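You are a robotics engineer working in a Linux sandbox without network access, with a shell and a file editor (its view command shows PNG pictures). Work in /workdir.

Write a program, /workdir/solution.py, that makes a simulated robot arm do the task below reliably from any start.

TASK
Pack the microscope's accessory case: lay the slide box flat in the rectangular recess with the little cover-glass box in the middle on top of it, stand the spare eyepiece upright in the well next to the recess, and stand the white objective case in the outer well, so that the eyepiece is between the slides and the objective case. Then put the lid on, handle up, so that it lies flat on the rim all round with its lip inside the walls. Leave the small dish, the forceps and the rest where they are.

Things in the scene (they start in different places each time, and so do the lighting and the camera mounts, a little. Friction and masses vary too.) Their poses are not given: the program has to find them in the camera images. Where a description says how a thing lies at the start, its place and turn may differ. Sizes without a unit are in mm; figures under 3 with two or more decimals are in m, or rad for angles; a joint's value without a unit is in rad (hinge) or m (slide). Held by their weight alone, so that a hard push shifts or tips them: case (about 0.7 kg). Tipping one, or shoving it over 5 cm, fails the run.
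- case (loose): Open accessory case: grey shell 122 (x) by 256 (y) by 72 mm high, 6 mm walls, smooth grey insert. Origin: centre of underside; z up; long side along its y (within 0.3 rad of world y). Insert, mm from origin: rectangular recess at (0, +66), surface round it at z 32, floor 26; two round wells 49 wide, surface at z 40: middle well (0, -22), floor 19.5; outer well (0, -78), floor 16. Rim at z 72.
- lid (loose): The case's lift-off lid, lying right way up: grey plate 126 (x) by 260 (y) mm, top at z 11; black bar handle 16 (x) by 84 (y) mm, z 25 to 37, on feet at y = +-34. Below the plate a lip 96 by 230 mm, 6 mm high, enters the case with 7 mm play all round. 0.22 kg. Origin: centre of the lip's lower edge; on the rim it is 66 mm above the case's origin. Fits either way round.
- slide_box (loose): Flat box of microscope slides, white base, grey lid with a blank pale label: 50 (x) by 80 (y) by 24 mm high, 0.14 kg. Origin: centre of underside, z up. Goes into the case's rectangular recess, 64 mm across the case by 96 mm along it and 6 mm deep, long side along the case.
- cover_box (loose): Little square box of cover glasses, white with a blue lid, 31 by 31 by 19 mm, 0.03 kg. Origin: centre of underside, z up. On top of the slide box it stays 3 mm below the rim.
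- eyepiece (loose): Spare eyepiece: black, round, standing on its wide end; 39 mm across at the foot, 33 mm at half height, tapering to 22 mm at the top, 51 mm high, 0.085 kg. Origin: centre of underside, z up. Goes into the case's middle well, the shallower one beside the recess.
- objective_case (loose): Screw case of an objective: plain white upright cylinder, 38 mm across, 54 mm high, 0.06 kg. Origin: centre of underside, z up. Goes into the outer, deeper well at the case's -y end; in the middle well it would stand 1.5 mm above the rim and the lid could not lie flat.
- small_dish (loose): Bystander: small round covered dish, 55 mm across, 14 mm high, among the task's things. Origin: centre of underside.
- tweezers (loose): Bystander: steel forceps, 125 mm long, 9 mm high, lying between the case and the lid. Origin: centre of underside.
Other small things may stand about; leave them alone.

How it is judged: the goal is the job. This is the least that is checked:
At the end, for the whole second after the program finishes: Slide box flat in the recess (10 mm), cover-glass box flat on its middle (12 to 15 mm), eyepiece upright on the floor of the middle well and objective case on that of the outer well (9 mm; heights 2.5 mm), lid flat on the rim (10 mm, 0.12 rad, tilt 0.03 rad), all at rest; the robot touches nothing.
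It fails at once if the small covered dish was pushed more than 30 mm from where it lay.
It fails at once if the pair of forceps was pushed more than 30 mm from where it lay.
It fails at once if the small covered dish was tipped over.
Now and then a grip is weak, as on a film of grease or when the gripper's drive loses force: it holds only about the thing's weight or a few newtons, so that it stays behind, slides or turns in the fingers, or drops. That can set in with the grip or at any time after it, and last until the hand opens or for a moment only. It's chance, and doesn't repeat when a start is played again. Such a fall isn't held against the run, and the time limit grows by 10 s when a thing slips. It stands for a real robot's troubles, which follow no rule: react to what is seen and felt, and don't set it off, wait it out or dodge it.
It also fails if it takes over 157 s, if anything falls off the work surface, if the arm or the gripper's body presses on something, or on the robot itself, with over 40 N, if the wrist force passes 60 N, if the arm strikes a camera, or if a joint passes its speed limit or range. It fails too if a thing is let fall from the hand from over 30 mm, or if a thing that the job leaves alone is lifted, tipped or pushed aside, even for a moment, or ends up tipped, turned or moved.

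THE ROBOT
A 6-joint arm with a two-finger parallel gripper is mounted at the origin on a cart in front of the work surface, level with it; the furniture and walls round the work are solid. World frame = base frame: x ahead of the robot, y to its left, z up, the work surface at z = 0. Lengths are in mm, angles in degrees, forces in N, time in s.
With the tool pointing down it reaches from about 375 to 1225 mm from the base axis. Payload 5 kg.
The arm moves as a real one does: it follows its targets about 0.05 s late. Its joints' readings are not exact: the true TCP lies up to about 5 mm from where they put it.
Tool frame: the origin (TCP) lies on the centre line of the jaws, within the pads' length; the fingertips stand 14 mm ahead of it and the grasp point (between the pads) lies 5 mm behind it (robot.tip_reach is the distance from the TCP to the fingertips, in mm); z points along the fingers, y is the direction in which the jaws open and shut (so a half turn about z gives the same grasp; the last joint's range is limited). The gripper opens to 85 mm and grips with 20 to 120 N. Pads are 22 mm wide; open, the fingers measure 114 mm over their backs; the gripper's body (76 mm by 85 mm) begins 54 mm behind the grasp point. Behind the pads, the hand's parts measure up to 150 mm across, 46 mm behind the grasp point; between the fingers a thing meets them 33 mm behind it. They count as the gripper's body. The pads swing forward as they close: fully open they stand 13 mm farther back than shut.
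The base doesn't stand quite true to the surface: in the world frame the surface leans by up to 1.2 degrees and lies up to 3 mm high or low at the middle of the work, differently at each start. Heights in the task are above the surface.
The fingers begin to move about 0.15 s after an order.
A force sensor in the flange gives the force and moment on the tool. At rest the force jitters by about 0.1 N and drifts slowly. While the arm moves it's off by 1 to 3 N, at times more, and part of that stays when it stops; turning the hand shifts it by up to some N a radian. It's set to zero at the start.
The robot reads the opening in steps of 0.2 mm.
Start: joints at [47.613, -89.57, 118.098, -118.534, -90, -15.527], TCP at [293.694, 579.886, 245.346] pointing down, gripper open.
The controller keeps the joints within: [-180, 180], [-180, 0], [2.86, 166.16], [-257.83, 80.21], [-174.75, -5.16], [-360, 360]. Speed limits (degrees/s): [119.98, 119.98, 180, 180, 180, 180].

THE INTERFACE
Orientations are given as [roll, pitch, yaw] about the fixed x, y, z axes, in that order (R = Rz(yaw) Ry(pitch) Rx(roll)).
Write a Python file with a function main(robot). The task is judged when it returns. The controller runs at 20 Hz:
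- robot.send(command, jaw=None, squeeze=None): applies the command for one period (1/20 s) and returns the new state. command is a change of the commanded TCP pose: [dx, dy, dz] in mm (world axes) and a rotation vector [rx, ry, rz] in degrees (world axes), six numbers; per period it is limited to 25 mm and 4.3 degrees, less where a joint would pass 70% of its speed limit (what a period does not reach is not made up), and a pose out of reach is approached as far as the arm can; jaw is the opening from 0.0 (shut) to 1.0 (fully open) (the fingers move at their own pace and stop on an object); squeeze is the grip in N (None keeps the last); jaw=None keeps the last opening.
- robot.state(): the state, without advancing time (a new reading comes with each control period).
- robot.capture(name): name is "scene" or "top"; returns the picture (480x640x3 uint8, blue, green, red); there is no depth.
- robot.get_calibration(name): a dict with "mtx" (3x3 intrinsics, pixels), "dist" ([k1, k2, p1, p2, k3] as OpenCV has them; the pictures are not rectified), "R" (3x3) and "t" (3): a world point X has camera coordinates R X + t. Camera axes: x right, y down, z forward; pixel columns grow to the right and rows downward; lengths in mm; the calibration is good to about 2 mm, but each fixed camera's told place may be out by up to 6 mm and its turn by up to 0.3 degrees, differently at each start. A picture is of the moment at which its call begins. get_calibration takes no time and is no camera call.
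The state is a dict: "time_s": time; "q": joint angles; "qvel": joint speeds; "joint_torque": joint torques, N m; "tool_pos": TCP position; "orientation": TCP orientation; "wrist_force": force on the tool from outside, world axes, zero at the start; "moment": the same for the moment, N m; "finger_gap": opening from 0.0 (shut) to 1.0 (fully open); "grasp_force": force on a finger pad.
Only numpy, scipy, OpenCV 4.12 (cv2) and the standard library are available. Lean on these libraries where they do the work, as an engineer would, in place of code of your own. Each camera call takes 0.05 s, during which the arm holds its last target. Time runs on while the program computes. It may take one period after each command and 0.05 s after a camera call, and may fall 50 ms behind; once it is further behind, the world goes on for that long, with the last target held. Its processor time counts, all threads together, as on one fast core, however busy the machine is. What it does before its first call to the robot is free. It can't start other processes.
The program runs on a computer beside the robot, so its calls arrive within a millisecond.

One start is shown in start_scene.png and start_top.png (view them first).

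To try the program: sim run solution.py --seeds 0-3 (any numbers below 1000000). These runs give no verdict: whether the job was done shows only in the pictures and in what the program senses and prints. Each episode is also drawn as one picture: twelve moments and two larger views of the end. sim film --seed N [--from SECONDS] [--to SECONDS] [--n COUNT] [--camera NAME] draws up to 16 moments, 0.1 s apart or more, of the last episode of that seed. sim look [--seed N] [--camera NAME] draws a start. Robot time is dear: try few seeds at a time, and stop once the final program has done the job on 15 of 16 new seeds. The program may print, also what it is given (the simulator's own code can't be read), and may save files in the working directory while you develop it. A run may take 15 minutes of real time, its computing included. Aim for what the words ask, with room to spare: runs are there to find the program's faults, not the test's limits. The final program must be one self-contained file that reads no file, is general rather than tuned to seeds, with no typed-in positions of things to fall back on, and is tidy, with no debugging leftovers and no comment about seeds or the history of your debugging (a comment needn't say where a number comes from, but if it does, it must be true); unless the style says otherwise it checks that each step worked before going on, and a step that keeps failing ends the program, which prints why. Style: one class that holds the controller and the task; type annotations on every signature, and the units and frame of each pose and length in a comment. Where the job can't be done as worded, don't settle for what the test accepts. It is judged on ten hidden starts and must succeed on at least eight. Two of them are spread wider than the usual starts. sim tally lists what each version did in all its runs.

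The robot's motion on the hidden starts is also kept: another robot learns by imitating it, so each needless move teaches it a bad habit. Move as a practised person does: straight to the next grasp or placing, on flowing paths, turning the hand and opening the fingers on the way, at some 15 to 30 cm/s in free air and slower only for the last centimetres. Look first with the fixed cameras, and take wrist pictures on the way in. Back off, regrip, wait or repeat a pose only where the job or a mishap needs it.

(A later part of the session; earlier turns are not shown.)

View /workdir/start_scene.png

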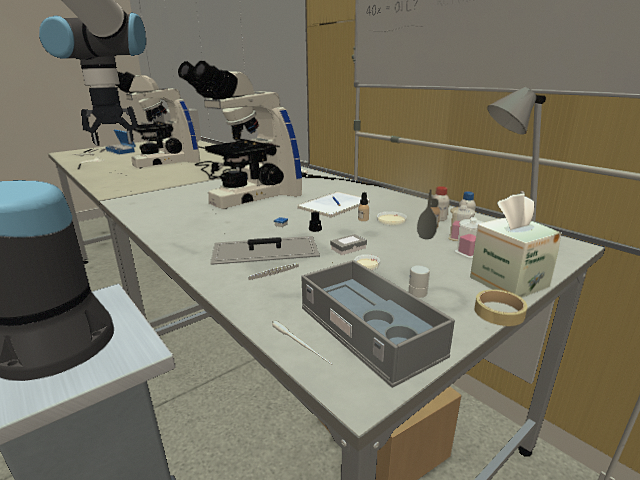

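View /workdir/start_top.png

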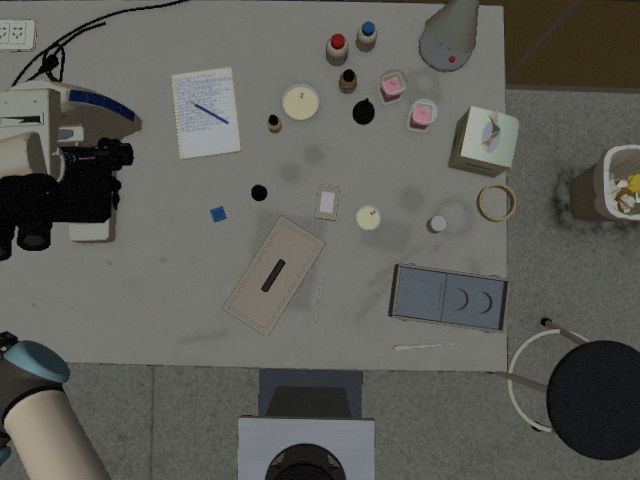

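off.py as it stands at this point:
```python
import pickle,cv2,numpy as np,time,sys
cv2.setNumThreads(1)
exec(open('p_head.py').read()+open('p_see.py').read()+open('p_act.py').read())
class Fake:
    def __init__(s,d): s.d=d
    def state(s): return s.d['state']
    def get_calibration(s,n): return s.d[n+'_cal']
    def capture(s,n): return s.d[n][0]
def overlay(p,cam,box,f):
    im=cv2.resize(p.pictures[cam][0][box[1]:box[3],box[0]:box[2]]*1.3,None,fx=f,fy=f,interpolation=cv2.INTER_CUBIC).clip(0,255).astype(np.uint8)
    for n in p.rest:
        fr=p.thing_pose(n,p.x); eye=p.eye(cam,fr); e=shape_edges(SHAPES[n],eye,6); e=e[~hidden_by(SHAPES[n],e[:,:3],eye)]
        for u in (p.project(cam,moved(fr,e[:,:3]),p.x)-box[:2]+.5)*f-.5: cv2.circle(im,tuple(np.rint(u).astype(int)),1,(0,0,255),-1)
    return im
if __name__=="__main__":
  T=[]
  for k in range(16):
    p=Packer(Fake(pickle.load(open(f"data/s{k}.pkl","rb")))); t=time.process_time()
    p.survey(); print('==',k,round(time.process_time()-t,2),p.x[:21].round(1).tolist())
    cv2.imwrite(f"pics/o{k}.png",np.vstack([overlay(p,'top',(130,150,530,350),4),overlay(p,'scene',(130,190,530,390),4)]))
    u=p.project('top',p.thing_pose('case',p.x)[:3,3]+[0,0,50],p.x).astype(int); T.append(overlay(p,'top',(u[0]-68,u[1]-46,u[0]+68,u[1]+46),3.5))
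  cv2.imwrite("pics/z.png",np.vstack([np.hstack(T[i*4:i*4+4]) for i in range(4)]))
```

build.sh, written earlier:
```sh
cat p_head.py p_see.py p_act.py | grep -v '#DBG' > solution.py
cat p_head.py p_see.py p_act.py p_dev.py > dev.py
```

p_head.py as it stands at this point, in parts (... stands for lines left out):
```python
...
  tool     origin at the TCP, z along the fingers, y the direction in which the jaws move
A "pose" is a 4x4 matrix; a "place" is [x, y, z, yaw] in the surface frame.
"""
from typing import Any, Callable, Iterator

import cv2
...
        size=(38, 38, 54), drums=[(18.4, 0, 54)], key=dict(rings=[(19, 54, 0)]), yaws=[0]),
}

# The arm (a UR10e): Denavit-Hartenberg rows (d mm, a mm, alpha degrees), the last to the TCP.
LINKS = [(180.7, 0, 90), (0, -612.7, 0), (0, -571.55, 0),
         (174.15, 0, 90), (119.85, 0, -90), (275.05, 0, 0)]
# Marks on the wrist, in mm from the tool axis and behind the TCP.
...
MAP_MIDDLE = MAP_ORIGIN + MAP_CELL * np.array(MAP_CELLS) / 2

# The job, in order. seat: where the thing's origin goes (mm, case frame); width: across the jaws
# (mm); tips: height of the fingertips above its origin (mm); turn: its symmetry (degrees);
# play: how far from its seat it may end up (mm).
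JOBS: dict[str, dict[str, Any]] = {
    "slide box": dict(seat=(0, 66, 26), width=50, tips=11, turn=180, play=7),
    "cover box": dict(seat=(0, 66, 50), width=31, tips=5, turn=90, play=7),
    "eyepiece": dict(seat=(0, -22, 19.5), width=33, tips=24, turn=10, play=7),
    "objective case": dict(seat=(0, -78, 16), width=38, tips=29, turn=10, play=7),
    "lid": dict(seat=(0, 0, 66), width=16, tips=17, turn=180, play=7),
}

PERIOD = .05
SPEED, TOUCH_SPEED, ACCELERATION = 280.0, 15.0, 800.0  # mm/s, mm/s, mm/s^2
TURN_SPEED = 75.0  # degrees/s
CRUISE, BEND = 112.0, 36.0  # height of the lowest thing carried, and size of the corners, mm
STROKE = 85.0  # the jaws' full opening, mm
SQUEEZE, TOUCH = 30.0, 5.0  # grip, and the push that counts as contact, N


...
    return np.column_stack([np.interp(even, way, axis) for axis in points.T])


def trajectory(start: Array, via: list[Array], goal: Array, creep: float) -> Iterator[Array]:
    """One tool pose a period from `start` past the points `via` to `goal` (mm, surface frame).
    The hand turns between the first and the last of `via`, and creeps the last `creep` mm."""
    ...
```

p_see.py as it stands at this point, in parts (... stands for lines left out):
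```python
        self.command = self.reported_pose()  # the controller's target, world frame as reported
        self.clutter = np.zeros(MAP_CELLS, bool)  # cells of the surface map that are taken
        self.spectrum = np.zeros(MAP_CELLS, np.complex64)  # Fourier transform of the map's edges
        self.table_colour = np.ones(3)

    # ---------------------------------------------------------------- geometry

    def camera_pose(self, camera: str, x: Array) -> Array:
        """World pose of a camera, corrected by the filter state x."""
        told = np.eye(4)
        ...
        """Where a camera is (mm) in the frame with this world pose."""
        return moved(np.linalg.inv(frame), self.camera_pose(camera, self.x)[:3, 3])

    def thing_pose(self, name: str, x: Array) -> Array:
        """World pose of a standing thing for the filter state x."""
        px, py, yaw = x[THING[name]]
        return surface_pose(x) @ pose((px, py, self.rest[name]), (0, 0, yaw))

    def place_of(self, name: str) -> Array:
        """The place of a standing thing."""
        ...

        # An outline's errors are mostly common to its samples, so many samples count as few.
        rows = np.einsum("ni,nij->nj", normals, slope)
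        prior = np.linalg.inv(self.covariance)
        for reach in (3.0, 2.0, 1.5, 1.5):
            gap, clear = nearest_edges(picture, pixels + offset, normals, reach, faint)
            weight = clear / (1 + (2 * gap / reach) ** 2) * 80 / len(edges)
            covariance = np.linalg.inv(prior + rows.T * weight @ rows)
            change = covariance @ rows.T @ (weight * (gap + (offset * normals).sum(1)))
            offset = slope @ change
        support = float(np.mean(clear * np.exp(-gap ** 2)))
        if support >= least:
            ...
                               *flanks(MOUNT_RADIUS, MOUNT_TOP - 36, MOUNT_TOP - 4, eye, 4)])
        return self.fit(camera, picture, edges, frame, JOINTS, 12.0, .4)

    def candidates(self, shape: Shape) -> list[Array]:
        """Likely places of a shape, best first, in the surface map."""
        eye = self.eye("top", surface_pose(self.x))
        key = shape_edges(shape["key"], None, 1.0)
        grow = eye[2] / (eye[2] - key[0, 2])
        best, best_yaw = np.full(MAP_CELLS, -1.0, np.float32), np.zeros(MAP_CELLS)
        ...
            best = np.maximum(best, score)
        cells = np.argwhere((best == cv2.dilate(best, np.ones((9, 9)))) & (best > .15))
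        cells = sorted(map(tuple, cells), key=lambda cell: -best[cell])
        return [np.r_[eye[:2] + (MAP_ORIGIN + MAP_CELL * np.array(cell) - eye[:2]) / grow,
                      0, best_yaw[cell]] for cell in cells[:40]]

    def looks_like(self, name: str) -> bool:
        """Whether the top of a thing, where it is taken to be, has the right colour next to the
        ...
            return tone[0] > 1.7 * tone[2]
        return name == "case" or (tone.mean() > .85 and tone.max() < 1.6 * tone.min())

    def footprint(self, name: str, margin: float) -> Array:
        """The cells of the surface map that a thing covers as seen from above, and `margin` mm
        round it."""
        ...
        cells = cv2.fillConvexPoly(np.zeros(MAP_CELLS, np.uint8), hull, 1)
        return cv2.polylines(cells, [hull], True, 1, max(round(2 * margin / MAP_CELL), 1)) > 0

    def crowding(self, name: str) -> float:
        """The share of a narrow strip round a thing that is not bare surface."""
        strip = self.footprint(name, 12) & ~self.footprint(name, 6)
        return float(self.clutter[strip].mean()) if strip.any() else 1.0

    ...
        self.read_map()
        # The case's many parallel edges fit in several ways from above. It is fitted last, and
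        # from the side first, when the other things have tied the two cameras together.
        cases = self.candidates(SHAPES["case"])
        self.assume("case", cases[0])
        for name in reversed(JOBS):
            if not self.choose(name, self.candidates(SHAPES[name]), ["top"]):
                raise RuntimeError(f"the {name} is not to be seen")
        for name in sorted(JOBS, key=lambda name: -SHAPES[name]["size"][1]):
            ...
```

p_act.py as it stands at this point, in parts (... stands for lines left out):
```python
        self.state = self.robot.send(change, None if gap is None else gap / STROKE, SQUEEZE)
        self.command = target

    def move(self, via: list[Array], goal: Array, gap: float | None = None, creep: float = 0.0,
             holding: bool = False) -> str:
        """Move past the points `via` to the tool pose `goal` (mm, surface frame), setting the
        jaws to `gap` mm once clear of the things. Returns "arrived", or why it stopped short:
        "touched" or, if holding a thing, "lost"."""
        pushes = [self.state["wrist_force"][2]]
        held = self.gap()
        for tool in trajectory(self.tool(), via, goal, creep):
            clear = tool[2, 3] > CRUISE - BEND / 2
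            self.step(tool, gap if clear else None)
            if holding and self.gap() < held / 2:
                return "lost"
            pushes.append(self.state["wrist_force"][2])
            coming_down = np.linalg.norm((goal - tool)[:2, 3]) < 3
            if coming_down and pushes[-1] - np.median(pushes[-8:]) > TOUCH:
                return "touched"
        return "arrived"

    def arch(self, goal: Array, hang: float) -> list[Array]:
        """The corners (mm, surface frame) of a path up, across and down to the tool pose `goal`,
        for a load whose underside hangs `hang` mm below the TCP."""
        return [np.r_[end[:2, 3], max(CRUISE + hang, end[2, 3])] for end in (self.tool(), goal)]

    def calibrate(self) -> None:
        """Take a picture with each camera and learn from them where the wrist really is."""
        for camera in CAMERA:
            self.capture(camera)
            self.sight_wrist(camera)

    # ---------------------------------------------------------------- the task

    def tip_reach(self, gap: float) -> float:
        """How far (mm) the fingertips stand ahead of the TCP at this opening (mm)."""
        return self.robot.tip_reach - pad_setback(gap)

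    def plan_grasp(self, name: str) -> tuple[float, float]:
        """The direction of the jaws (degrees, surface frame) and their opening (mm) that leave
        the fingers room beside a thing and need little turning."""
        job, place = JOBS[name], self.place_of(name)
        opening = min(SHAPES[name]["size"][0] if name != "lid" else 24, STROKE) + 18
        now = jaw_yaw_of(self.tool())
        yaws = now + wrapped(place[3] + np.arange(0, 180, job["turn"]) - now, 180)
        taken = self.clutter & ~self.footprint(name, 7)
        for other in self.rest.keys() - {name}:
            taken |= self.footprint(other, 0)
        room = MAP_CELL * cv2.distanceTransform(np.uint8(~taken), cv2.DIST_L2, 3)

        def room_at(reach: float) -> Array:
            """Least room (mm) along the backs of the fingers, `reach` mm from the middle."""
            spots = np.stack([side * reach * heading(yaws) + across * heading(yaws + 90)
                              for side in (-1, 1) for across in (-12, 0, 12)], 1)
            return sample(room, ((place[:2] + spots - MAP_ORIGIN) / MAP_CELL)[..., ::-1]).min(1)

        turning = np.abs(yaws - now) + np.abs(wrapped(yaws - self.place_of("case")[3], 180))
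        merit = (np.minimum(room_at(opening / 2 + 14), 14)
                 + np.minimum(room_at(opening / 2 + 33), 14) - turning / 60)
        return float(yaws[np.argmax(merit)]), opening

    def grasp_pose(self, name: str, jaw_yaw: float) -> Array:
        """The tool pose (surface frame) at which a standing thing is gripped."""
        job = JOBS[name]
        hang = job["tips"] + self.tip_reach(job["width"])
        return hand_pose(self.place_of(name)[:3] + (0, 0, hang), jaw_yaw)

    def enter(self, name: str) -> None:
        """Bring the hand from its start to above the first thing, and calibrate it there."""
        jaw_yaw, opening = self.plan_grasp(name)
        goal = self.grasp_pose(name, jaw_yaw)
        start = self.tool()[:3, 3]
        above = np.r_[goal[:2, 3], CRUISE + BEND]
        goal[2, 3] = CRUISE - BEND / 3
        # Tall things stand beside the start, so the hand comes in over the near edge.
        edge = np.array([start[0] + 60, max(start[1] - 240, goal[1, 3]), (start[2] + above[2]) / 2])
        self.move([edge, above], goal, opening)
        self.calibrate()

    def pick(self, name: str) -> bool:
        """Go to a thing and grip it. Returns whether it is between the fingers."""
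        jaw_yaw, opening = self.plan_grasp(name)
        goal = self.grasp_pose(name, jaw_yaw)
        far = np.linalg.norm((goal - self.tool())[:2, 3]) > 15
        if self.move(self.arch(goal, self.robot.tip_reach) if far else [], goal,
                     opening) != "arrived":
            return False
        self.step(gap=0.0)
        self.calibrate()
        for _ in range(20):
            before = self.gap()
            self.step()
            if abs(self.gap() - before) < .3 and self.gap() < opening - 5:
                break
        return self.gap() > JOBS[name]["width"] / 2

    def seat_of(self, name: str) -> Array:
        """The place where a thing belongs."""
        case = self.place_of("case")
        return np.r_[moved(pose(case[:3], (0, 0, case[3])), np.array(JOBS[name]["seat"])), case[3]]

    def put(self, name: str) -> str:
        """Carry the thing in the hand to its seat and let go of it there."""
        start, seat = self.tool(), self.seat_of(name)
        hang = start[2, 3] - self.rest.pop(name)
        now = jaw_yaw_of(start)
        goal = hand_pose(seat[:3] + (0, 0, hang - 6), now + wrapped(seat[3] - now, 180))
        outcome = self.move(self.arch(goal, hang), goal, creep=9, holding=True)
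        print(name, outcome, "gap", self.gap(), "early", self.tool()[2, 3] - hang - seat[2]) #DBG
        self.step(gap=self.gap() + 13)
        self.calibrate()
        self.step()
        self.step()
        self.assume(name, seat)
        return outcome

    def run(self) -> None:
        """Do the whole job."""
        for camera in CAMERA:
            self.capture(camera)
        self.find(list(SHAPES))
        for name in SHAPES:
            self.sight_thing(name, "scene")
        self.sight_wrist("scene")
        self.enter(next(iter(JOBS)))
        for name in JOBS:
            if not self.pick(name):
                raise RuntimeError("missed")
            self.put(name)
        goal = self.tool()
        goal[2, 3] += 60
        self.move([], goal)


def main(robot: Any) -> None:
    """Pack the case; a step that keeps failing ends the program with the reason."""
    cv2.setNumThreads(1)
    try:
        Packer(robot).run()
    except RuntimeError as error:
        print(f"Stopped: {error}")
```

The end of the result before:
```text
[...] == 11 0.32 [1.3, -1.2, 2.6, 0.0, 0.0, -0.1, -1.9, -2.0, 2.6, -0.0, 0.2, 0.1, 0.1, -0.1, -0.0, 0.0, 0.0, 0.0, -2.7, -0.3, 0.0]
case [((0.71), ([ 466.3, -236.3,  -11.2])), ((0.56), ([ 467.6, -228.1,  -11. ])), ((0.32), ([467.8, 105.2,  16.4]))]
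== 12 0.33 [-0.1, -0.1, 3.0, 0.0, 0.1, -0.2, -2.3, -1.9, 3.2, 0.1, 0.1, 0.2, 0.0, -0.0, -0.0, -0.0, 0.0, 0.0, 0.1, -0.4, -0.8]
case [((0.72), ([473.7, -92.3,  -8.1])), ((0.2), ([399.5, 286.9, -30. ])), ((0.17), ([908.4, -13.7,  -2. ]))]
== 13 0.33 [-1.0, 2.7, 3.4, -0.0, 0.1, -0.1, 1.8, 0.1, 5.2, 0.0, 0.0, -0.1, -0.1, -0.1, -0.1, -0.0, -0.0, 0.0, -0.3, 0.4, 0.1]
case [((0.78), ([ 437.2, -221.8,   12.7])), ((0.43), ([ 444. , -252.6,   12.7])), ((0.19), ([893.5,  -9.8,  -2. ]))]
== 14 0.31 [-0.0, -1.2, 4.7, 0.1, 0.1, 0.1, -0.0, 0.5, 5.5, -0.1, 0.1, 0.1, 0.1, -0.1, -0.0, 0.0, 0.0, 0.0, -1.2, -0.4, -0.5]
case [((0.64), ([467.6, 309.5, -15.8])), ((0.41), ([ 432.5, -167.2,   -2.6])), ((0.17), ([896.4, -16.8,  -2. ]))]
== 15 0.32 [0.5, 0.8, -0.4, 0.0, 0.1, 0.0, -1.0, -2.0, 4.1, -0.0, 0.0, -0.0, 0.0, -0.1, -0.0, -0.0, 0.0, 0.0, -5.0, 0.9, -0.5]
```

```bash
cd /workdir; python3 - <<'E'
s=open('p_head.py').read()
a=s.index("def trajectory(")
s=s[:a]+'''def plan_path(start: Array, via: list[Array], goal: Array) -> Array:
    """A path between two tool poses past the points `via` (mm, surface frame). Each row holds the
    way gone (mm), the highest speed (mm/s), the position, and the turn made (rotation vector).
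    The hand turns only between the first and the last corner."""
    points = rounded([start[:3, 3], *via, goal[:3, 3]])
    step = max(np.linalg.norm(points[1] - points[0]), 1e-3)
    way = step * np.arange(len(points))
    first, last = 0.0, way[-1]
    if via:
        first = max(np.linalg.norm(via[0] - points[0]) - BEND, 0)
        last -= max(np.linalg.norm(via[-1] - points[-1]) - BEND, 0)
    share = np.clip((way - first) / max(last - first, step), 0, 1)
    turn = Rotation.from_matrix(goal[:3, :3] @ start[:3, :3].T).as_rotvec(degrees=True)
    turns = np.outer(share ** 2 * (3 - 2 * share), turn)

    bend = np.linalg.norm(np.gradient(np.gradient(points, axis=0), axis=0), axis=1) / step ** 2
    turning = np.linalg.norm(np.gradient(turns, axis=0), axis=1) / step
    limit = np.minimum(np.sqrt(ACCELERATION / (bend + 1e-9)), TURN_SPEED / (turning + 1e-9))
    limit = np.r_[np.minimum(limit[:-1], SPEED), 0]
    braking = 2 * ACCELERATION * way
    speed = np.sqrt(np.minimum.accumulate((limit ** 2 + braking)[::-1])[::-1] - braking + 1e-6)
    return np.column_stack([way, speed, points, turns])

'''
s=s.replace("SPEED, TOUCH_SPEED, ACCELERATION = 280.0, 15.0, 800.0  # mm/s, mm/s, mm/s^2","SPEED, END_SPEED, TOUCH_SPEED = 280.0, 30.0, 9.0  # mm/s\nACCELERATION = 800.0  # mm/s^2")
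s=s.replace("SQUEEZE, TOUCH = 30.0, 5.0  # grip, and the push that counts as contact, N","SQUEEZE = 20.0  # N; so light that a thing slides in the fingers before it is pressed hard\nTOUCH, KNOCK = 4.0, 12.0  # the push that counts as contact when creeping and when moving, N\nATTEMPTS = 5")
s=s.replace(", Iterator","")
for n,p in (("11, turn=180, play=7","11, turn=180, play=6"),("5, turn=90, play=7","5, turn=90, play=8"),("24, turn=10, play=7","27, turn=10, play=6.5"),("29, turn=10, play=7","29, turn=10, play=6.5"),("17, turn=180, play=7","17, turn=180, play=6")): s=s.replace(n,p)
s=s.replace("width=33","width=30")
open('p_head.py','w').write(s)

s=open('p_see.py').read()
s=s.replace('''        prior = np.linalg.inv(self.covariance)
''','''        prior = np.linalg.inv(self.covariance)
        # Edges show a little too far in or out, so the outline's size is not taken as a measure.
        swell = (normals * (pixels - pixels.mean(0))).sum(1)
''').replace('''            covariance = np.linalg.inv(prior + rows.T * weight @ rows)
            change = covariance @ rows.T @ (weight * (gap + (offset * normals).sum(1)))
''','''            free = rows - np.outer(swell, weight * swell @ rows / (weight @ swell ** 2 + 1e-6))
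            covariance = np.linalg.inv(prior + free.T * weight @ free)
            change = covariance @ free.T @ (weight * (gap + (offset * normals).sum(1)))
''')
a=s.index("    def footprint"); b=s.index("    def crowding")
s=s[:a]+'''    def footprint(self, name: str, margin: float, in_picture: bool = True) -> Array:
        """The cells of the surface map under a thing, or behind it in the top picture, with
        `margin` mm added all round."""
        width, length, height = SHAPES[name]["size"] + margin * np.array([2, 2, 0])
        outline = (dict(frames=[(width, length, z, 0) for z in (0, height)])
                   if "boxes" in SHAPES[name] else
                   dict(rings=[(width / 2, z, 0) for z in (0, height)]))
        points = moved(self.standing(name, self.x), shape_edges(outline, None, 2.0)[:, :3])
        flat, eye = points[:, :2], self.eye("top", surface_pose(self.x))
        if in_picture:
            flat = eye[:2] + (flat - eye[:2]) * eye[2] / (eye[2] - points[:, 2:])
        hull = cv2.convexHull(np.rint((flat - MAP_ORIGIN) / MAP_CELL).astype(np.int32)[:, ::-1])
        return cv2.fillConvexPoly(np.zeros(MAP_CELLS, np.uint8), hull, 1) > 0

'''+s[b:]
s=s.replace('''    def thing_pose(self, name: str, x: Array) -> Array:
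        """World pose of a standing thing for the filter state x."""
        px, py, yaw = x[THING[name]]
        return surface_pose(x) @ pose((px, py, self.rest[name]), (0, 0, yaw))
''','''    def standing(self, name: str, x: Array) -> Array:
        """Pose of a thing in the surface frame for the filter state x."""
        px, py, yaw = x[THING[name]]
        return pose((px, py, self.rest[name]), (0, 0, yaw))

    def thing_pose(self, name: str, x: Array) -> Array:
        """World pose of a thing for the filter state x."""
        return surface_pose(x) @ self.standing(name, x)

    def relative(self, spot: Array, name: str) -> Array:
        """A spot [x, y] of the surface frame in a thing's frame, mm."""
        return moved(np.linalg.inv(self.standing(name, self.x)), np.r_[spot[:2], 0])[:2]

    def is_over(self, spot: Array, name: str) -> bool:
        """Whether a spot [x, y] (mm, surface frame) is within a thing's outline."""
        return name in self.rest and bool(
            (2 * np.abs(self.relative(spot, name)) < SHAPES[name]["size"][:2]).all())

    def floor_at(self, spot: Array, name: str) -> float:
        """The height (mm) at which a thing would rest at a spot [x, y] of the surface frame."""
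        if name not in JOBS:
            return 0.0
        if name != "slide box" and name != "lid" and self.is_over(spot, "slide box"):
            return self.rest["slide box"] + SHAPES["slide box"]["size"][2]
        if not self.is_over(spot, "case"):
            on_lid = name != "lid" and self.is_over(spot, "lid")
            return LID_PLATE if on_lid else 0.0
        inside = self.relative(spot, "case")
        hollows = [name] if name in ("slide box", "lid") else ["eyepiece", "objective case"]
        for x, y, z in (JOBS[hollow]["seat"] for hollow in hollows):
            if np.hypot(*inside - (x, y)) < 9:
                return z
        if name == "lid":
            return SHAPES["case"]["size"][2]
        return INSERT_LOW if inside[1] > INSERT_STEP else INSERT_HIGH
''')
s=s.replace('''    def candidates(self, shape: Shape) -> list[Array]:
        """Likely places of a shape, best first, in the surface map."""
        eye = self.eye("top", surface_pose(self.x))
''','''    def candidates(self, name: str) -> list[Array]:
        """Likely places of a thing, best first, from the surface map."""
        shape, eye = SHAPES[name], self.eye("top", surface_pose(self.x))
''').replace('''        return [np.r_[eye[:2] + (MAP_ORIGIN + MAP_CELL * np.array(cell) - eye[:2]) / grow,
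                      0, best_yaw[cell]] for cell in cells[:40]]
''','''        places = []
        for cell in cells[:40]:
            ray = (MAP_ORIGIN + MAP_CELL * np.array(cell) - eye[:2]) / eye[2]
            floor = 0.0
            for _ in range(3):
                spot = eye[:2] + ray * (eye[2] - floor - key[0, 2])
                floor = self.floor_at(spot, name)
            places.append(np.r_[spot, floor, best_yaw[cell]])
        return places
''').replace('self.candidates(SHAPES["case"])','self.candidates("case")').replace("self.candidates(SHAPES[name])","self.candidates(name)")
s=s.replace('''        strip = self.footprint(name, 12)''','''        if self.rest[name] > 0:
            return 0.0
        strip = self.footprint(name, 12)''')
s=s.replace('''        self.table_colour = np.ones(3)
''','''        self.table_colour = np.ones(3)
        self.grip: tuple[float, float] | None = None  # opening (mm) and pad force (N) on a load
        self.slipped = False  # whether the load has been felt to move in the fingers
        self.packed: list[str] = []
''')
open('p_see.py','w').write(s)
s=open('p_head.py').read()
s=s.replace('''
# The arm (a UR10e)''','''LID_PLATE = 11.0  # height of the lid's plate, mm
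INSERT_LOW, INSERT_HIGH, INSERT_STEP = 32.0, 40.0, 10.0  # heights, and y between them; mm, case

# The arm (a UR10e)''')
open('p_head.py','w').write(s)

s=open('p_act.py').read()
a=s.index("    def move(")
s=s[:a]+'''    def move(self, via: list[Array], goal: Array, gap: float | None = None, creep: float = 0.0,
             slide: float = 0.0) -> str:
        """Move past the points `via` to the tool pose `goal` (mm, surface frame), setting the
        jaws to `gap` mm once clear of the things. The last `creep` mm are crept, and `slide` mm
        more if the load has slipped. Returns "arrived", "touched" or "lost" (the load)."""
        start = self.tool()
        path = plan_path(start, via, goal)
        forces = [self.state["wrist_force"]]
        gone, speed, lost = 0.0, 0.0, False
        while gone < path[-1, 0] and not (lost and speed < END_SPEED):
            free = max(path[-1, 0] - gone - creep - slide * self.slipped, 0)
            speed = min(speed + ACCELERATION * PERIOD * (-2 if lost else 1),
                        max(np.interp(gone + speed * PERIOD / 2, *path.T[:2]), TOUCH_SPEED),
                        (TOUCH_SPEED if creep else END_SPEED) + 7 * free)
            gone += max(speed, 0) * PERIOD
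            point = np.array([np.interp(gone, path[:, 0], column) for column in path.T[2:]])
            tool = pose(turn=point[3:]) @ start
            tool[:3, 3] = point[:3]
            self.step(tool, gap if point[2] > CRUISE - BEND / 2 else None)

            forces.append(self.state["wrist_force"])
            push = forces[-1] - np.median(forces[-7:], 0)
            if path[-1, 0] - gone < 2 * BEND and goal[2, 3] < point[2] + .1 and (
                    push[2] > (TOUCH if speed < END_SPEED else KNOCK)):
                return "touched"
            if self.grip:
                lost = lost or self.gap() < self.grip[0] / 2
                self.slipped |= (abs(self.gap() - self.grip[0]) > .5
                                 or abs(self.state["grasp_force"] / self.grip[1] - 1) > .12)
        return "lost" if lost else "arrived"

    def arch(self, goal: Array, hang: float) -> list[Array]:
        """The corners (mm, surface frame) of a path up, across and down to the tool pose `goal`,
        for a hand or load whose lowest point hangs `hang` mm below the TCP."""
        return [np.r_[end[:2, 3], max(CRUISE + hang, end[2, 3])] for end in (self.tool(), goal)]

    def calibrate(self) -> None:
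        """Take a picture with each camera and learn from them where the wrist really is."""
        for camera in CAMERA:
            self.capture(camera)
            self.sight_wrist(camera)

    def release(self, gap: float) -> None:
        """Stop pressing down and open the jaws to `gap` mm."""
        tool = self.tool()
        reached = np.linalg.inv(self.surface_to_command()) @ self.reported_pose()
        tool[2, 3] = max(tool[2, 3], reached[2, 3])
        self.step(tool, gap)
        self.grip = None
        self.calibrate()
        for _ in range(20):
            if self.gap() > gap - 4:
                return
            self.step()
        raise RuntimeError("the jaws do not open")

    # ---------------------------------------------------------------- the task

    def plan_grasp(self, name: str) -> tuple[Array, float]:
        """The tool pose (surface frame) and the opening (mm) for gripping a thing, turned so that
        the fingers have room beside it and the hand has little turning to do."""
        job, place = JOBS[name], self.place_of(name)
        opening = job["opening"]
        now = jaw_yaw_of(self.tool())
        yaws = now + wrapped(place[3] + np.arange(0, 180, job["turn"]) - now, 180)
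        in_case = self.is_over(place, "case")
        taken = (~self.footprint("case", -6, False) if in_case else
                 self.clutter & ~self.footprint(name, 7))
        for other in self.rest.keys() - {name}:
            if not self.is_over(place, other):
                taken |= self.footprint(other, 0, False)
        room = MAP_CELL * cv2.distanceTransform(np.uint8(~taken), cv2.DIST_L2, 3)

        def room_at(reach: float) -> Array:
            """Least room (mm) along the backs of the fingers, `reach` mm from the middle."""
            spots = np.stack([side * reach * heading(yaws) + across * heading(yaws + 90)
                              for side in (-1, 1) for across in (-12, 0, 12)], 1)
            return sample(room, ((place[:2] + spots - MAP_ORIGIN) / MAP_CELL)[..., ::-1]).min(1)

        turning = np.abs(yaws - now) + np.abs(wrapped(yaws - self.place_of("case")[3], 180))
        fingers = np.minimum(room_at(opening / 2 + 4), room_at(opening / 2 + 14))
        knuckles = room_at(opening / 2 + 33)
        merit = 2 * np.minimum(fingers, 14) + np.minimum(knuckles, 14) - turning / 60
        hang = job["tips"] + self.robot.tip_reach - pad_setback(job["width"])
        print("  plan", name, fingers[np.argmax(merit)].round(), knuckles[np.argmax(merit)].round()) #DBG
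        return hand_pose(place[:3] + (0, 0, hang), yaws[np.argmax(merit)]), opening

    def enter(self, name: str) -> None:
        """Bring the hand from its start to above the first thing, and calibrate it there."""
        goal, opening = self.plan_grasp(name)
        start = self.tool()[:3, 3]
        above = np.r_[goal[:2, 3], CRUISE + BEND / 2]
        goal[2, 3] = CRUISE - BEND
        # Tall things stand beside the start, so the hand comes in over the near edge.
        edge = np.array([start[0] + 60, max(start[1] - 240, goal[1, 3]), (start[2] + above[2]) / 2])
        self.move([edge, above], goal, opening)
        self.calibrate()

    def pick(self, name: str) -> bool:
        """Go to a thing and grip it. Returns whether it is between the fingers."""
        goal, opening = self.plan_grasp(name)
        far = np.linalg.norm((goal - self.tool())[:2, 3]) > 15
        via = self.arch(goal, self.robot.tip_reach) if far else []
        if self.move(via, goal, opening, creep=8 if self.rest[name] else 0) == "touched":
            self.step(pose((0, 0, 3)) @ self.tool())
        self.step(gap=0.0)
        self.calibrate()
        for _ in range(20):
            before = self.gap()
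            self.step()
            if abs(self.gap() - before) < .3 and self.gap() < opening - 3:
                break
        self.grip, self.slipped = (self.gap(), max(self.state["grasp_force"], 1.0)), False
        print("  grip", name, np.round(self.grip, 1), self.state["time_s"]) #DBG
        return abs(self.gap() - JOBS[name]["width"]) < 7

    def seat_of(self, name: str) -> Array:
        """The place where a thing belongs."""
        case = self.standing("case", self.x)
        return np.r_[moved(case, np.array(JOBS[name]["seat"])), self.place_of("case")[3]]

    def is_seated(self, name: str) -> bool:
        """Whether a thing, where it was last seen, is where it belongs."""
        off = self.place_of(name) - self.seat_of(name)
        askew = abs(wrapped(off[3], 180)) if JOBS[name]["turn"] == 180 else 0.0
        swing = np.radians(askew) * SHAPES[name]["size"][1] / 2
        return bool(np.hypot(*off[:2]) + swing / 2 < JOBS[name]["play"] and abs(off[2]) < 3)

    def put(self, name: str) -> bool:
        """Carry the thing in the hand to its seat and let go of it there.
        Returns whether it was felt to come down on the seat's floor."""
        job, start, seat = JOBS[name], self.tool(), self.seat_of(name)
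        hang = start[2, 3] - self.rest[name]
        slide = SHAPES[name]["size"][2] - job["tips"]  # how far it can slip and still be held
        now = jaw_yaw_of(start)
        goal = hand_pose(seat[:3] + (0, 0, hang - 4), now + wrapped(seat[3] - now, 180))
        outcome = self.move(self.arch(goal, hang), goal, creep=6, slide=slide)
        if outcome == "lost":
            print(name, "LOST", self.state["time_s"], self.tool()[:3, 3].round()) #DBG
            self.release(job["opening"])
            return False

        def short() -> float:
            """How far above its seat the hand has stopped, mm."""
            return self.tool()[2, 3] - hang - seat[2]

        # Stopped short with a firm grip, the thing stands on an edge: feel for the way in.
        allowed = 3 + slide * self.slipped
        for side in 4 * heading(seat[3] + np.array([0, 180, 90, 270])):
            if outcome != "touched" or short() < allowed:
                break
            print(name, "EDGE", short()) #DBG
            beside = pose((*side, 0)) @ goal
            over = self.tool()[2, 3] + 4
            via = [np.r_[end[:2, 3], over] for end in (self.tool(), beside)]
            outcome = self.move(via, beside, creep=over - goal[2, 3])
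        print(name, outcome, "gap %.1f short %.1f" % (self.gap(), short()), "SLIPPED" * int(self.slipped), self.state["time_s"]) #DBG
        felt = outcome == "touched" and short() < allowed
        self.assume(name, seat)
        self.release(job["width"] + 12)
        return felt

    def is_there(self, name: str) -> bool | None:
        """Look for a thing about where it is taken to be, in the latest pictures.
        Returns whether it is there, or None if it is hidden from both cameras."""
        self.assume(name, self.place_of(name))
        top, side = self.sight_thing(name, "top", .5), self.sight_thing(name, "scene", .5)
        print("    there", name, top and round(top, 2), side and round(side, 2), name != "case" and (self.place_of(name) - self.seat_of(name)).round(1)) #DBG
        if top is not None:
            return top > .5 and self.looks_like(name)
        return None if side is None else side > .5

    def on_view(self) -> list[str]:
        """The packed things that no other packed thing lies on."""
        if "lid" in self.packed:
            return ["lid"]
        return [name for name in self.packed
                if name != "slide box" or "cover box" not in self.packed]

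    def packing_holds(self) -> bool:
        """Whether the latest pictures show no packed thing out of its seat."""
        return all(self.is_there(name) is not False and self.is_seated(name)
                   for name in self.on_view())

    def step_aside(self, degrees: float) -> None:
        """Swing the hand round the base by this angle, at cruising height and near the robot."""
        tool = self.tool()
        bearing = np.degrees(np.arctan2(tool[1, 3], tool[0, 3])) + degrees
        spot = 450 * heading(np.clip(bearing, -58, 40))
        goal = hand_pose((*spot, CRUISE + BEND), jaw_yaw_of(tool))
        self.move(self.arch(goal, BEND)[:1], goal)

    def look_again(self, name: str) -> None:
        """After a mishap with a thing, clear the view, find everything anew and note what is
        packed."""
        for degrees in (-24, 55):
            self.step_aside(degrees)
            self.calibrate()
            self.read_map()
            self.is_there("case")
            shown = [other for other in JOBS if other not in self.packed] + self.on_view()
            missing = []
            for other in sorted(shown, key=lambda other: other == name):
                if other == name or self.is_there(other) is False:
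                    self.rest.pop(other, None)
                    if not self.choose(other, self.candidates(other), list(CAMERA)):
                        missing.append(other)
            if not missing:
                self.packed = [other for other in JOBS
                               if other not in shown or self.is_seated(other)]
                return
            name = missing[0]
        raise RuntimeError(f"the {name} is not to be seen after a mishap")

    def pack(self, name: str) -> None:
        """One attempt at packing a thing; afterwards its place is known again."""
        start = self.place_of(name)
        if not self.pick(name) or not self.packing_holds():
            self.release(JOBS[name]["opening"])
        elif self.put(name):
            self.packed.append(name)
            if name != "lid":
                return
            self.move([], pose((0, 0, 50)) @ self.tool())
            self.calibrate()
            if self.packing_holds():
                return
        elif (np.linalg.norm(self.tool()[:2, 3] - start[:2]) < 15
              and self.is_there(name)):  # it stayed behind, right under the hand
            return
        self.look_again(name)

    def run(self) -> None:
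        """Do the whole job."""
        self.survey()
        self.enter(next(iter(JOBS)))
        attempts = dict.fromkeys(JOBS, 0)
        while name := next((name for name in JOBS if name not in self.packed), None):
            attempts[name] += 1
            if attempts[name] > ATTEMPTS:
                raise RuntimeError(f"the {name} is not packed after {ATTEMPTS} attempts")
            self.pack(name)


def main(robot: Any) -> None:
    """Pack the case; a step that keeps failing ends the program with the reason."""
    cv2.setNumThreads(1)
    try:
        Packer(robot).run()
    except RuntimeError as error:
        print(f"Stopped: {error}")
'''
open('p_act.py','w').write(s)
s=open('p_head.py').read()
for w,o in ((50,68),(31,49),(30,54),(38,56),(16,40)): s=s.replace(f"width={w},",f"width={w}, opening={o},")
s=s.replace("""(mm); tips: height of the fingertips above its origin (mm); turn: its symmetry (degrees);
# play: how far from its seat it may end up (mm).""","""(mm); opening: of the jaws on the way to it (mm); tips: height of the fingertips above its origin
# (mm); turn: between its grasps (degrees); play: how far from its seat it may end up (mm).""")
open('p_head.py','w').write(s)
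s=open('p_dev.py').read()
s=s.replace("        p.run();","""        if PROBE:
            ent=p.enter
            def enter(name):
                ent(name); g0=p.tool(); p.step(gap=0)
                for _ in range(12): p.step()
                g,o=p.plan_grasp(name); g[2,3]=24+14-7; p.move([],g,creep=14); print("PROBE tip z - 24 = %.1f"%((np.linalg.inv(p.surface_to_command())@p.reported_pose())[2,3]-14-24))
                p.move([],g0); p.release(o)
            p.enter=enter
        p.run();""")+"PROBE=True\n"
open('p_dev.py','w').write(s)
E
sh build.sh;OMP_NUM_THREADS=1 python3 off.py | grep -E '^(==)' ; sim run dev.py --seeds 0-2 | sed 's/np.float64//g;s/array//g'
```

```text
== 0 0.3 [0.4, 0.7, -1.4, -0.0, -0.0, 0.0, 0.2, 2.9, 2.8, -0.2, 0.0, -0.2, -0.1, -0.0, -0.1, -0.0, -0.0, 0.0, -1.4, 0.7, -0.0]
== 1 0.28 [1.5, -0.6, 1.1, 0.1, 0.1, 0.0, -4.4, -0.9, 4.6, -0.2, -0.0, 0.1, 0.1, -0.1, -0.0, -0.0, 0.0, 0.0, -3.8, 0.2, 0.5]
== 2 0.28 [0.5, 1.0, 1.1, -0.0, -0.0, -0.1, 2.1, -0.5, 0.6, -0.1, 0.2, -0.1, -0.0, -0.1, -0.1, -0.0, -0.0, 0.0, -3.3, 0.9, -0.3]
== 3 0.27 [-1.2, 1.3, 2.8, 0.0, -0.0, 0.0, 2.9, -1.7, -2.0, -0.0, 0.1, 0.1, 0.0, -0.0, -0.0, -0.0, 0.0, 0.0, -1.5, 0.1, -1.3]
== 4 0.28 [1.1, 0.1, -2.9, 0.1, 0.0, -0.0, -0.6, 0.2, 6.5, -0.1, 0.1, 0.2, 0.1, -0.0, 0.0, 0.0, 0.0, 0.0, -0.1, -0.4, 0.6]
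== 5 0.28 [0.5, 0.5, -0.5, -0.0, 0.0, -0.1, 0.1, -0.7, 3.3, -0.0, 0.1, 0.1, 0.0, -0.0, -0.0, -0.0, 0.0, 0.0, -0.8, 0.7, -0.0]
== 6 0.29 [-0.1, 0.1, -0.2, 0.0, -0.0, 0.1, 2.9, 2.8, 2.8, -0.2, 0.1, 0.0, 0.1, -0.0, -0.0, 0.0, 0.0, 0.0, 1.8, 0.1, 0.3]
== 7 0.29 [-0.1, -0.5, 2.5, 0.0, -0.0, 0.1, -0.6, -0.2, 0.4, -0.1, 0.0, -0.1, 0.0, -0.0, -0.0, -0.0, 0.0, 0.0, -0.7, 1.0, -0.3]
== 8 0.29 [-0.1, -0.3, 0.6, 0.0, 0.0, 0.0, -1.5, 0.4, -0.2, -0.0, -0.1, 0.0, 0.0, -0.0, -0.0, 0.0, 0.0, 0.0, 0.1, -0.1, 0.4]
== 9 0.3 [-0.4, 0.1, 1.8, -0.0, -0.0, -0.2, 0.6, 1.4, 2.1, -0.1, 0.3, -0.1, 0.0, -0.1, -0.1, -0.0, -0.0, 0.0, -4.1, -0.3, 0.5]
== 10 0.28 [0.5, -0.3, 0.2, 0.0, 0.0, 0.1, -0.7, 2.4, 2.9, -0.2, 0.0, -0.1, 0.0, -0.0, -0.0, -0.0, -0.0, 0.0, 0.1, 0.5, 0.3]
== 11 0.31 [1.3, -0.9, 2.4, 0.0, 0.1, -0.1, -1.8, -2.0, 2.8, -0.0, 0.2, 0.1, 0.1, -0.1, -0.0, 0.0, 0.0, 0.0, -2.7, -0.3, 0.0]
== 12 0.29 [-0.1, -0.2, 0.6, 0.0, 0.1, -0.1, -2.0, -1.4, 2.4, 0.1, 0.1, 0.2, 0.0, -0.0, -0.0, 0.0, 0.0, 0.0, -1.1, -0.4, -0.8]
== 13 0.29 [-0.9, 2.0, -1.8, -0.0, 0.1, -0.0, 2.2, 1.2, 3.2, -0.0, 0.0, -0.1, -0.1, -0.0, -0.1, -0.0, -0.0, 0.0, -2.9, 0.3, 0.2]
== 14 0.29 [0.3, -0.9, 2.2, 0.1, 0.0, 0.1, 0.1, 0.5, 5.1, -0.2, 0.1, 0.1, 0.1, -0.1, -0.0, 0.0, 0.0, 0.0, -2.3, -0.4, -0.3]
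== 15 0.29 [1.2, 1.0, -2.1, 0.0, 0.0, 0.1, -0.2, -2.1, 5.2, -0.0, -0.0, -0.0, 0.0, -0.0, -0.0, -0.0, 0.0, 0.0, -4.5, 0.7, -0.1]
seed 0: ran (42.19 s, 0.39 s of it while the program computed)
  peaks (forces smoothed over 0.04 s; joint_speed as a share of its limit): {'wrist_N': 13.89, 'joint_speed': 0.34}
  printed:
    lid [((0.91), ([ 454.5, -281.6,  -20.2])), ((0.17), ([465. , 403.2,  72. ])), ((0.14), ([433.4, 412.9,  72. ]))]
    objective case [((0.81), ([656.1, 269.6,   0. ])), ((0.35), ([ 862.7, -253.6,   -0. ])), ((0.27), ([580.7, 486.4,  -0. ]))]
    eyepiece [((0.97), ([623.2,  46.6,  -0. ])), ((0.73), ([852. ,  91.3,   0. ])), ((0.5), ([ 593.2, -117.1,    0. ]))]
    cover box [((0.96), ([ 591.8, -115.7,  -19.4])), ((0.51), ([911.5, 521.7, -15.9]))]
    slide box [((0.81), ([556.3, 130.8, -51.6])), ((0.37), ([581.8, 522.1,   1.8])), ((0.46), ([582.6, 503.1,   3.6]))]
    case [((0.74), ([414.2, 283.4, -16.6])), ((0.29), ([ 453.7, -270.8,  -20.1])), ((0.4), ([429.1, 332.1, -16.3]))]
      plan slide box 37.0 19.0
      plan slide box 37.0 19.0
    PROBE tip z - 24 = 3.0
      plan slide box 37.0 19.0
      grip slide box [49.3 21.9] 6.7417
    slide box touched gap 49.3 short -0.2  9.2917
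      plan cover box 59.0 59.0
      grip cover box [30.4 21.4] 12.9917
        there slide box 0.82 0.77 [ 1.  1.  0. -0.]
    cover box touched gap 30.4 short -0.6  16.3417
      plan eyepiece 37.0 22.0
      grip eyepiece [28.9 19.5] 19.4417
        there cover box 0.88 0.86 [-0.4  0.6  0.   0.1]
    eyepiece touched gap 28.9 short -0.4  22.2417
      plan objective case 72.0 54.0
      grip objective case [36.8 20.3] 24.9417
        there cover box 0.88 0.85 [-0.4  0.6  0.   0. ]
        there eyepiece 0.82 None [ 0.3  0.4  0.  -0. ]
    objective case touched gap 37.2 short -2.5 SLIPPED 30.5417
      plan lid 85.0 66.0
      grip lid [15.5 21.9] 34.2417
        there cover box 0.88 0.87 [-0.3  0.7  0.  -0. ]
        there eyepiece 0.83 None [0.2 1.  0.  0. ]
        there objective case 0.91 None [ 0.1 -0.   0.   0. ]
    lid LOST 34.7917 [ 451. -284.  105.]
        there lid None 0.67 [  39.2 -569.1  -66.    -3.6]
      plan lid 85.0 66.0
      grip lid [15.5 21.6] 36.2917
        there cover box 0.87 0.87 [-0.3  0.7  0.   0.2]
        there eyepiece 0.87 None [0.2 1.1 0.  0. ]
        there objective case 0.9 None [ 0.1 -0.   0.   0. ]
    lid touched gap 15.5 short -1.5  39.9417
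        there lid None 0.7 [-0.3  3.7  0.  -0.9]
    DONE 40.7417
    key 84254
seed 1: ran (35.18 s, 0.68 s of it while the program computed)
  peaks (forces smoothed over 0.04 s; joint_speed as a share of its limit): {'wrist_N': 20.25, 'joint_speed': 0.41}
  printed:
    lid [((0.84), ([383.3, 175.1, -30.6])), ((0.14), ([ 492.3, -318.7,  -72. ])), ((0.2), ([ 460.7, -326. ,  -78. ]))]
    objective case [((0.82), ([640.3,  14.8,   0. ])), ((0.38), ([ 853.9, -244.9,   -0. ])), ((0.27), ([570.8, 488.2,  -0. ]))]
    eyepiece [((0.96), ([559.2, 238.6,  -0. ])), ((0.74), ([838.4,  97.3,   0. ])), ((0.48), ([ 579.1, -179.8,   -0. ]))]
    cover box [((0.94), ([ 578. , -178.5,    2.5]))]
    slide box [((0.85), ([653.4, -81.1,  41.6])), ((0.42), ([572. , 504.4,   4.7])), ((0.31), ([570.3, 523.1,   1.5]))]
    case [((0.69), ([ 447.2, -198.2,   15.5])), ((0.26), ([383.7, 165. , -30.4])), ((0.54), ([ 443.9, -191. ,   15.6]))]
      plan slide box 48.0 32.0
      plan slide box 41.0 31.0
    PROBE tip z - 24 = 2.1
      plan slide box 41.0 31.0
      grip slide box [49.3 22.3] 7.6167
    slide box touched gap 49.3 short 1.6  9.9167
      plan cover box 25.0 11.0
      grip cover box [30.4 21. ] 12.4167
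        there slide box None 0.92 [ 5.5  4.8  0.  -0.7]
        there case 0.68 None False
        there eyepiece 0.97 0.9 [107.4 462.2 -19.5 -15.3]
        there objective case 0.83 None [174.9 290.3 -16.  -15.1]
        there lid 0.72 0.78 [-64.5 376.1 -66.  -46. ]
        there slide box 0.82 None [2.1 3.2 0.  0.1]
    cover box [((0.95), ([ 586.2, -186. ,    0.9])), ((0.42), ([900.9, 521.1, -15.3])), ((0.51), ([ 9.016e+02,  5.288e+02, -3.000e-01]))]
      plan cover box 32.0 14.0
      grip cover box [30.4 20.8] 17.1333
        there slide box None 0.92 [ 4.2  7.6  0.  -0.6]
        there case 0.69 None False
        there eyepiece 0.97 0.91 [107.1 462.5 -19.5 -15.3]
        there objective case 0.82 None [174.6 290.7 -16.  -15.2]
        there lid 0.72 0.79 [-64.7 376.4 -66.  -46.1]
        there slide box 0.82 None [1.9 3.5 0.  0.2]
    cover box [((0.92), ([ 5.881e+02, -1.865e+02, -5.000e-01])), ((0.54), ([9.010e+02, 5.268e+02, 1.000e-01]))]
      plan cover box 34.0 16.0
      grip cover box [30.4 21.1] 21.8333
        there slide box None 0.92 [ 4.1  8.   0.  -0.8]
        there case 0.69 None False
        there eyepiece 0.97 0.9 [107.1 462.9 -19.5 -15.2]
        there objective case 0.82 None [174.8 290.9 -16.  -15.2]
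        there lid 0.71 0.78 [-64.8 376.6 -66.  -46.1]
        there slide box 0.82 None [1.9 3.6 0.  0.1]
    cover box [((0.94), ([ 5.906e+02, -1.866e+02,  2.000e-01])), ((0.6), ([562.5, 231.6,  15.2])), ((0.43), ([901.3, 522.2, -14.4]))]
      plan cover box 36.0 18.0
      grip cover box [30.4 21.1] 26.5917
        there slide box None 0.92 [ 4.   8.2  0.  -0.7]
        there case 0.69 None False
        there eyepiece 0.97 0.91 [107.1 463.  -19.5 -15.1]
        there objective case 0.83 None [174.7 291.  -16.  -15.2]
        there lid 0.72 0.78 [-64.8 376.7 -66.  -46.1]
        there slide box 0.82 None [1.9 3.7 0.  0.2]
    cover box [((0.96), ([ 5.929e+02, -1.874e+02, -5.000e-01])), ((-0.04), ([ 245.8, -490.7,    0. ])), ((0.38), ([900.9, 520.4, -14.1]))]
      plan cover box 38.0 20.0
      grip cover box [30.4 21.1] 31.3417
        there slide box None 0.92 [ 3.9  8.3  0.  -0.7]
        there case 0.69 None False
        there eyepiece 0.97 None [107.2 463.  -19.5 -15.1]
        there objective case 0.82 None [174.7 291.1 -16.  -15.2]
        there lid 0.72 0.78 [-64.9 376.8 -66.  -46.1]
        there slide box 0.82 None [1.8 3.8 0.  0.2]
    cover box [((0.95), ([ 5.952e+02, -1.869e+02, -2.000e-01])), ((0.48), ([755.8, 445.5,   0.8]))]
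    Stopped: the cover box is not packed after 5 attempts
    key 52136
seed 2: ran (35.2 s, 0.4 s of it while the program computed)
  peaks (forces smoothed over 0.04 s; joint_speed as a share of its limit): {'wrist_N': 17.46, 'joint_speed': 0.37}
  printed:
    lid [((0.84), ([ 474.3, -112.9,  -64.8])), ((0.15), ([544.7, 298.2,  78. ])), ((0.16), ([513.1, 307.9,  78. ]))]
    objective case [((0.83), ([ 583.5, -262.2,    0. ])), ((0.31), ([ 863.8, -253. ,   -0. ])), ((0.29), ([579.8, 487.5,  -0. ]))]
    eyepiece [((0.98), ([ 669.4, -147.4,   -0. ])), ((0.72), ([850.4,  92.6,   0. ])), ((0.52), ([679.1,  64.5,   0. ]))]
    cover box [((0.95), ([677.3,  63.4,  33.3])), ((0.59), ([911. , 525.2, -16.3]))]
    slide box [((0.8), ([642.9, 172.1, -79.6])), ((0.37), ([581.5, 524.2,   1.1])), ((0.48), ([582.7, 504.8,   4. ]))]
    case [((0.71), ([496. , 179.3, -14.1])), ((0.38), ([511.9, 246.6, -14.2])), ((0.21), ([899.7, -16.2,   0. ]))]
      plan slide box 41.0 26.0
      plan slide box 41.0 25.0
    PROBE tip z - 24 = 2.8
      plan slide box 41.0 26.0
      grip slide box [49.3 22.6] 6.975
    slide box touched gap 49.3 short -0.4  9.375
      plan cover box 24.0 11.0
      grip cover box [30.4 21.4] 12.225
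        there slide box 0.85 0.82 [ 2.2 -0.2  0.   0.1]
    cover box touched gap 30.4 short -0.8  14.725
      plan eyepiece 25.0 21.0
      grip eyepiece [29.6 19.5] 18.025
        there cover box 0.95 0.84 [ 1.6 -0.8  0.   1. ]
    eyepiece touched gap 29.6 short -1.0  21.075
      plan objective case 82.0 71.0
      grip objective case [37.  20.2] 24.425
        there cover box 0.95 0.84 [ 1.6 -0.9  0.   1.1]
        there eyepiece 0.96 None [2.1 0.9 0.  0. ]
    objective case touched gap 37.0 short -1.3  27.625
      plan lid 118.0 98.0
      grip lid [15.5 22.3] 30.325
        there cover box 0.95 0.84 [ 1.6 -0.9  0.   1.2]
        there eyepiece 0.96 None [2.1 0.9 0.  0. ]
        there objective case 0.88 None [ 1.5  1.   0.  -0. ]
    lid touched gap 15.5 short -0.9  32.925
        there lid None 0.73 [0.4 1.5 0.  0.2]
    DONE 33.725
    key 68321
seed 0 drawn, picture: /workdir/pics/film_21_0.png
seed 1 drawn, picture: /workdir/pics/film_21_1.png
seed 2 drawn, picture: /workdir/pics/film_21_2.png
3 run
```

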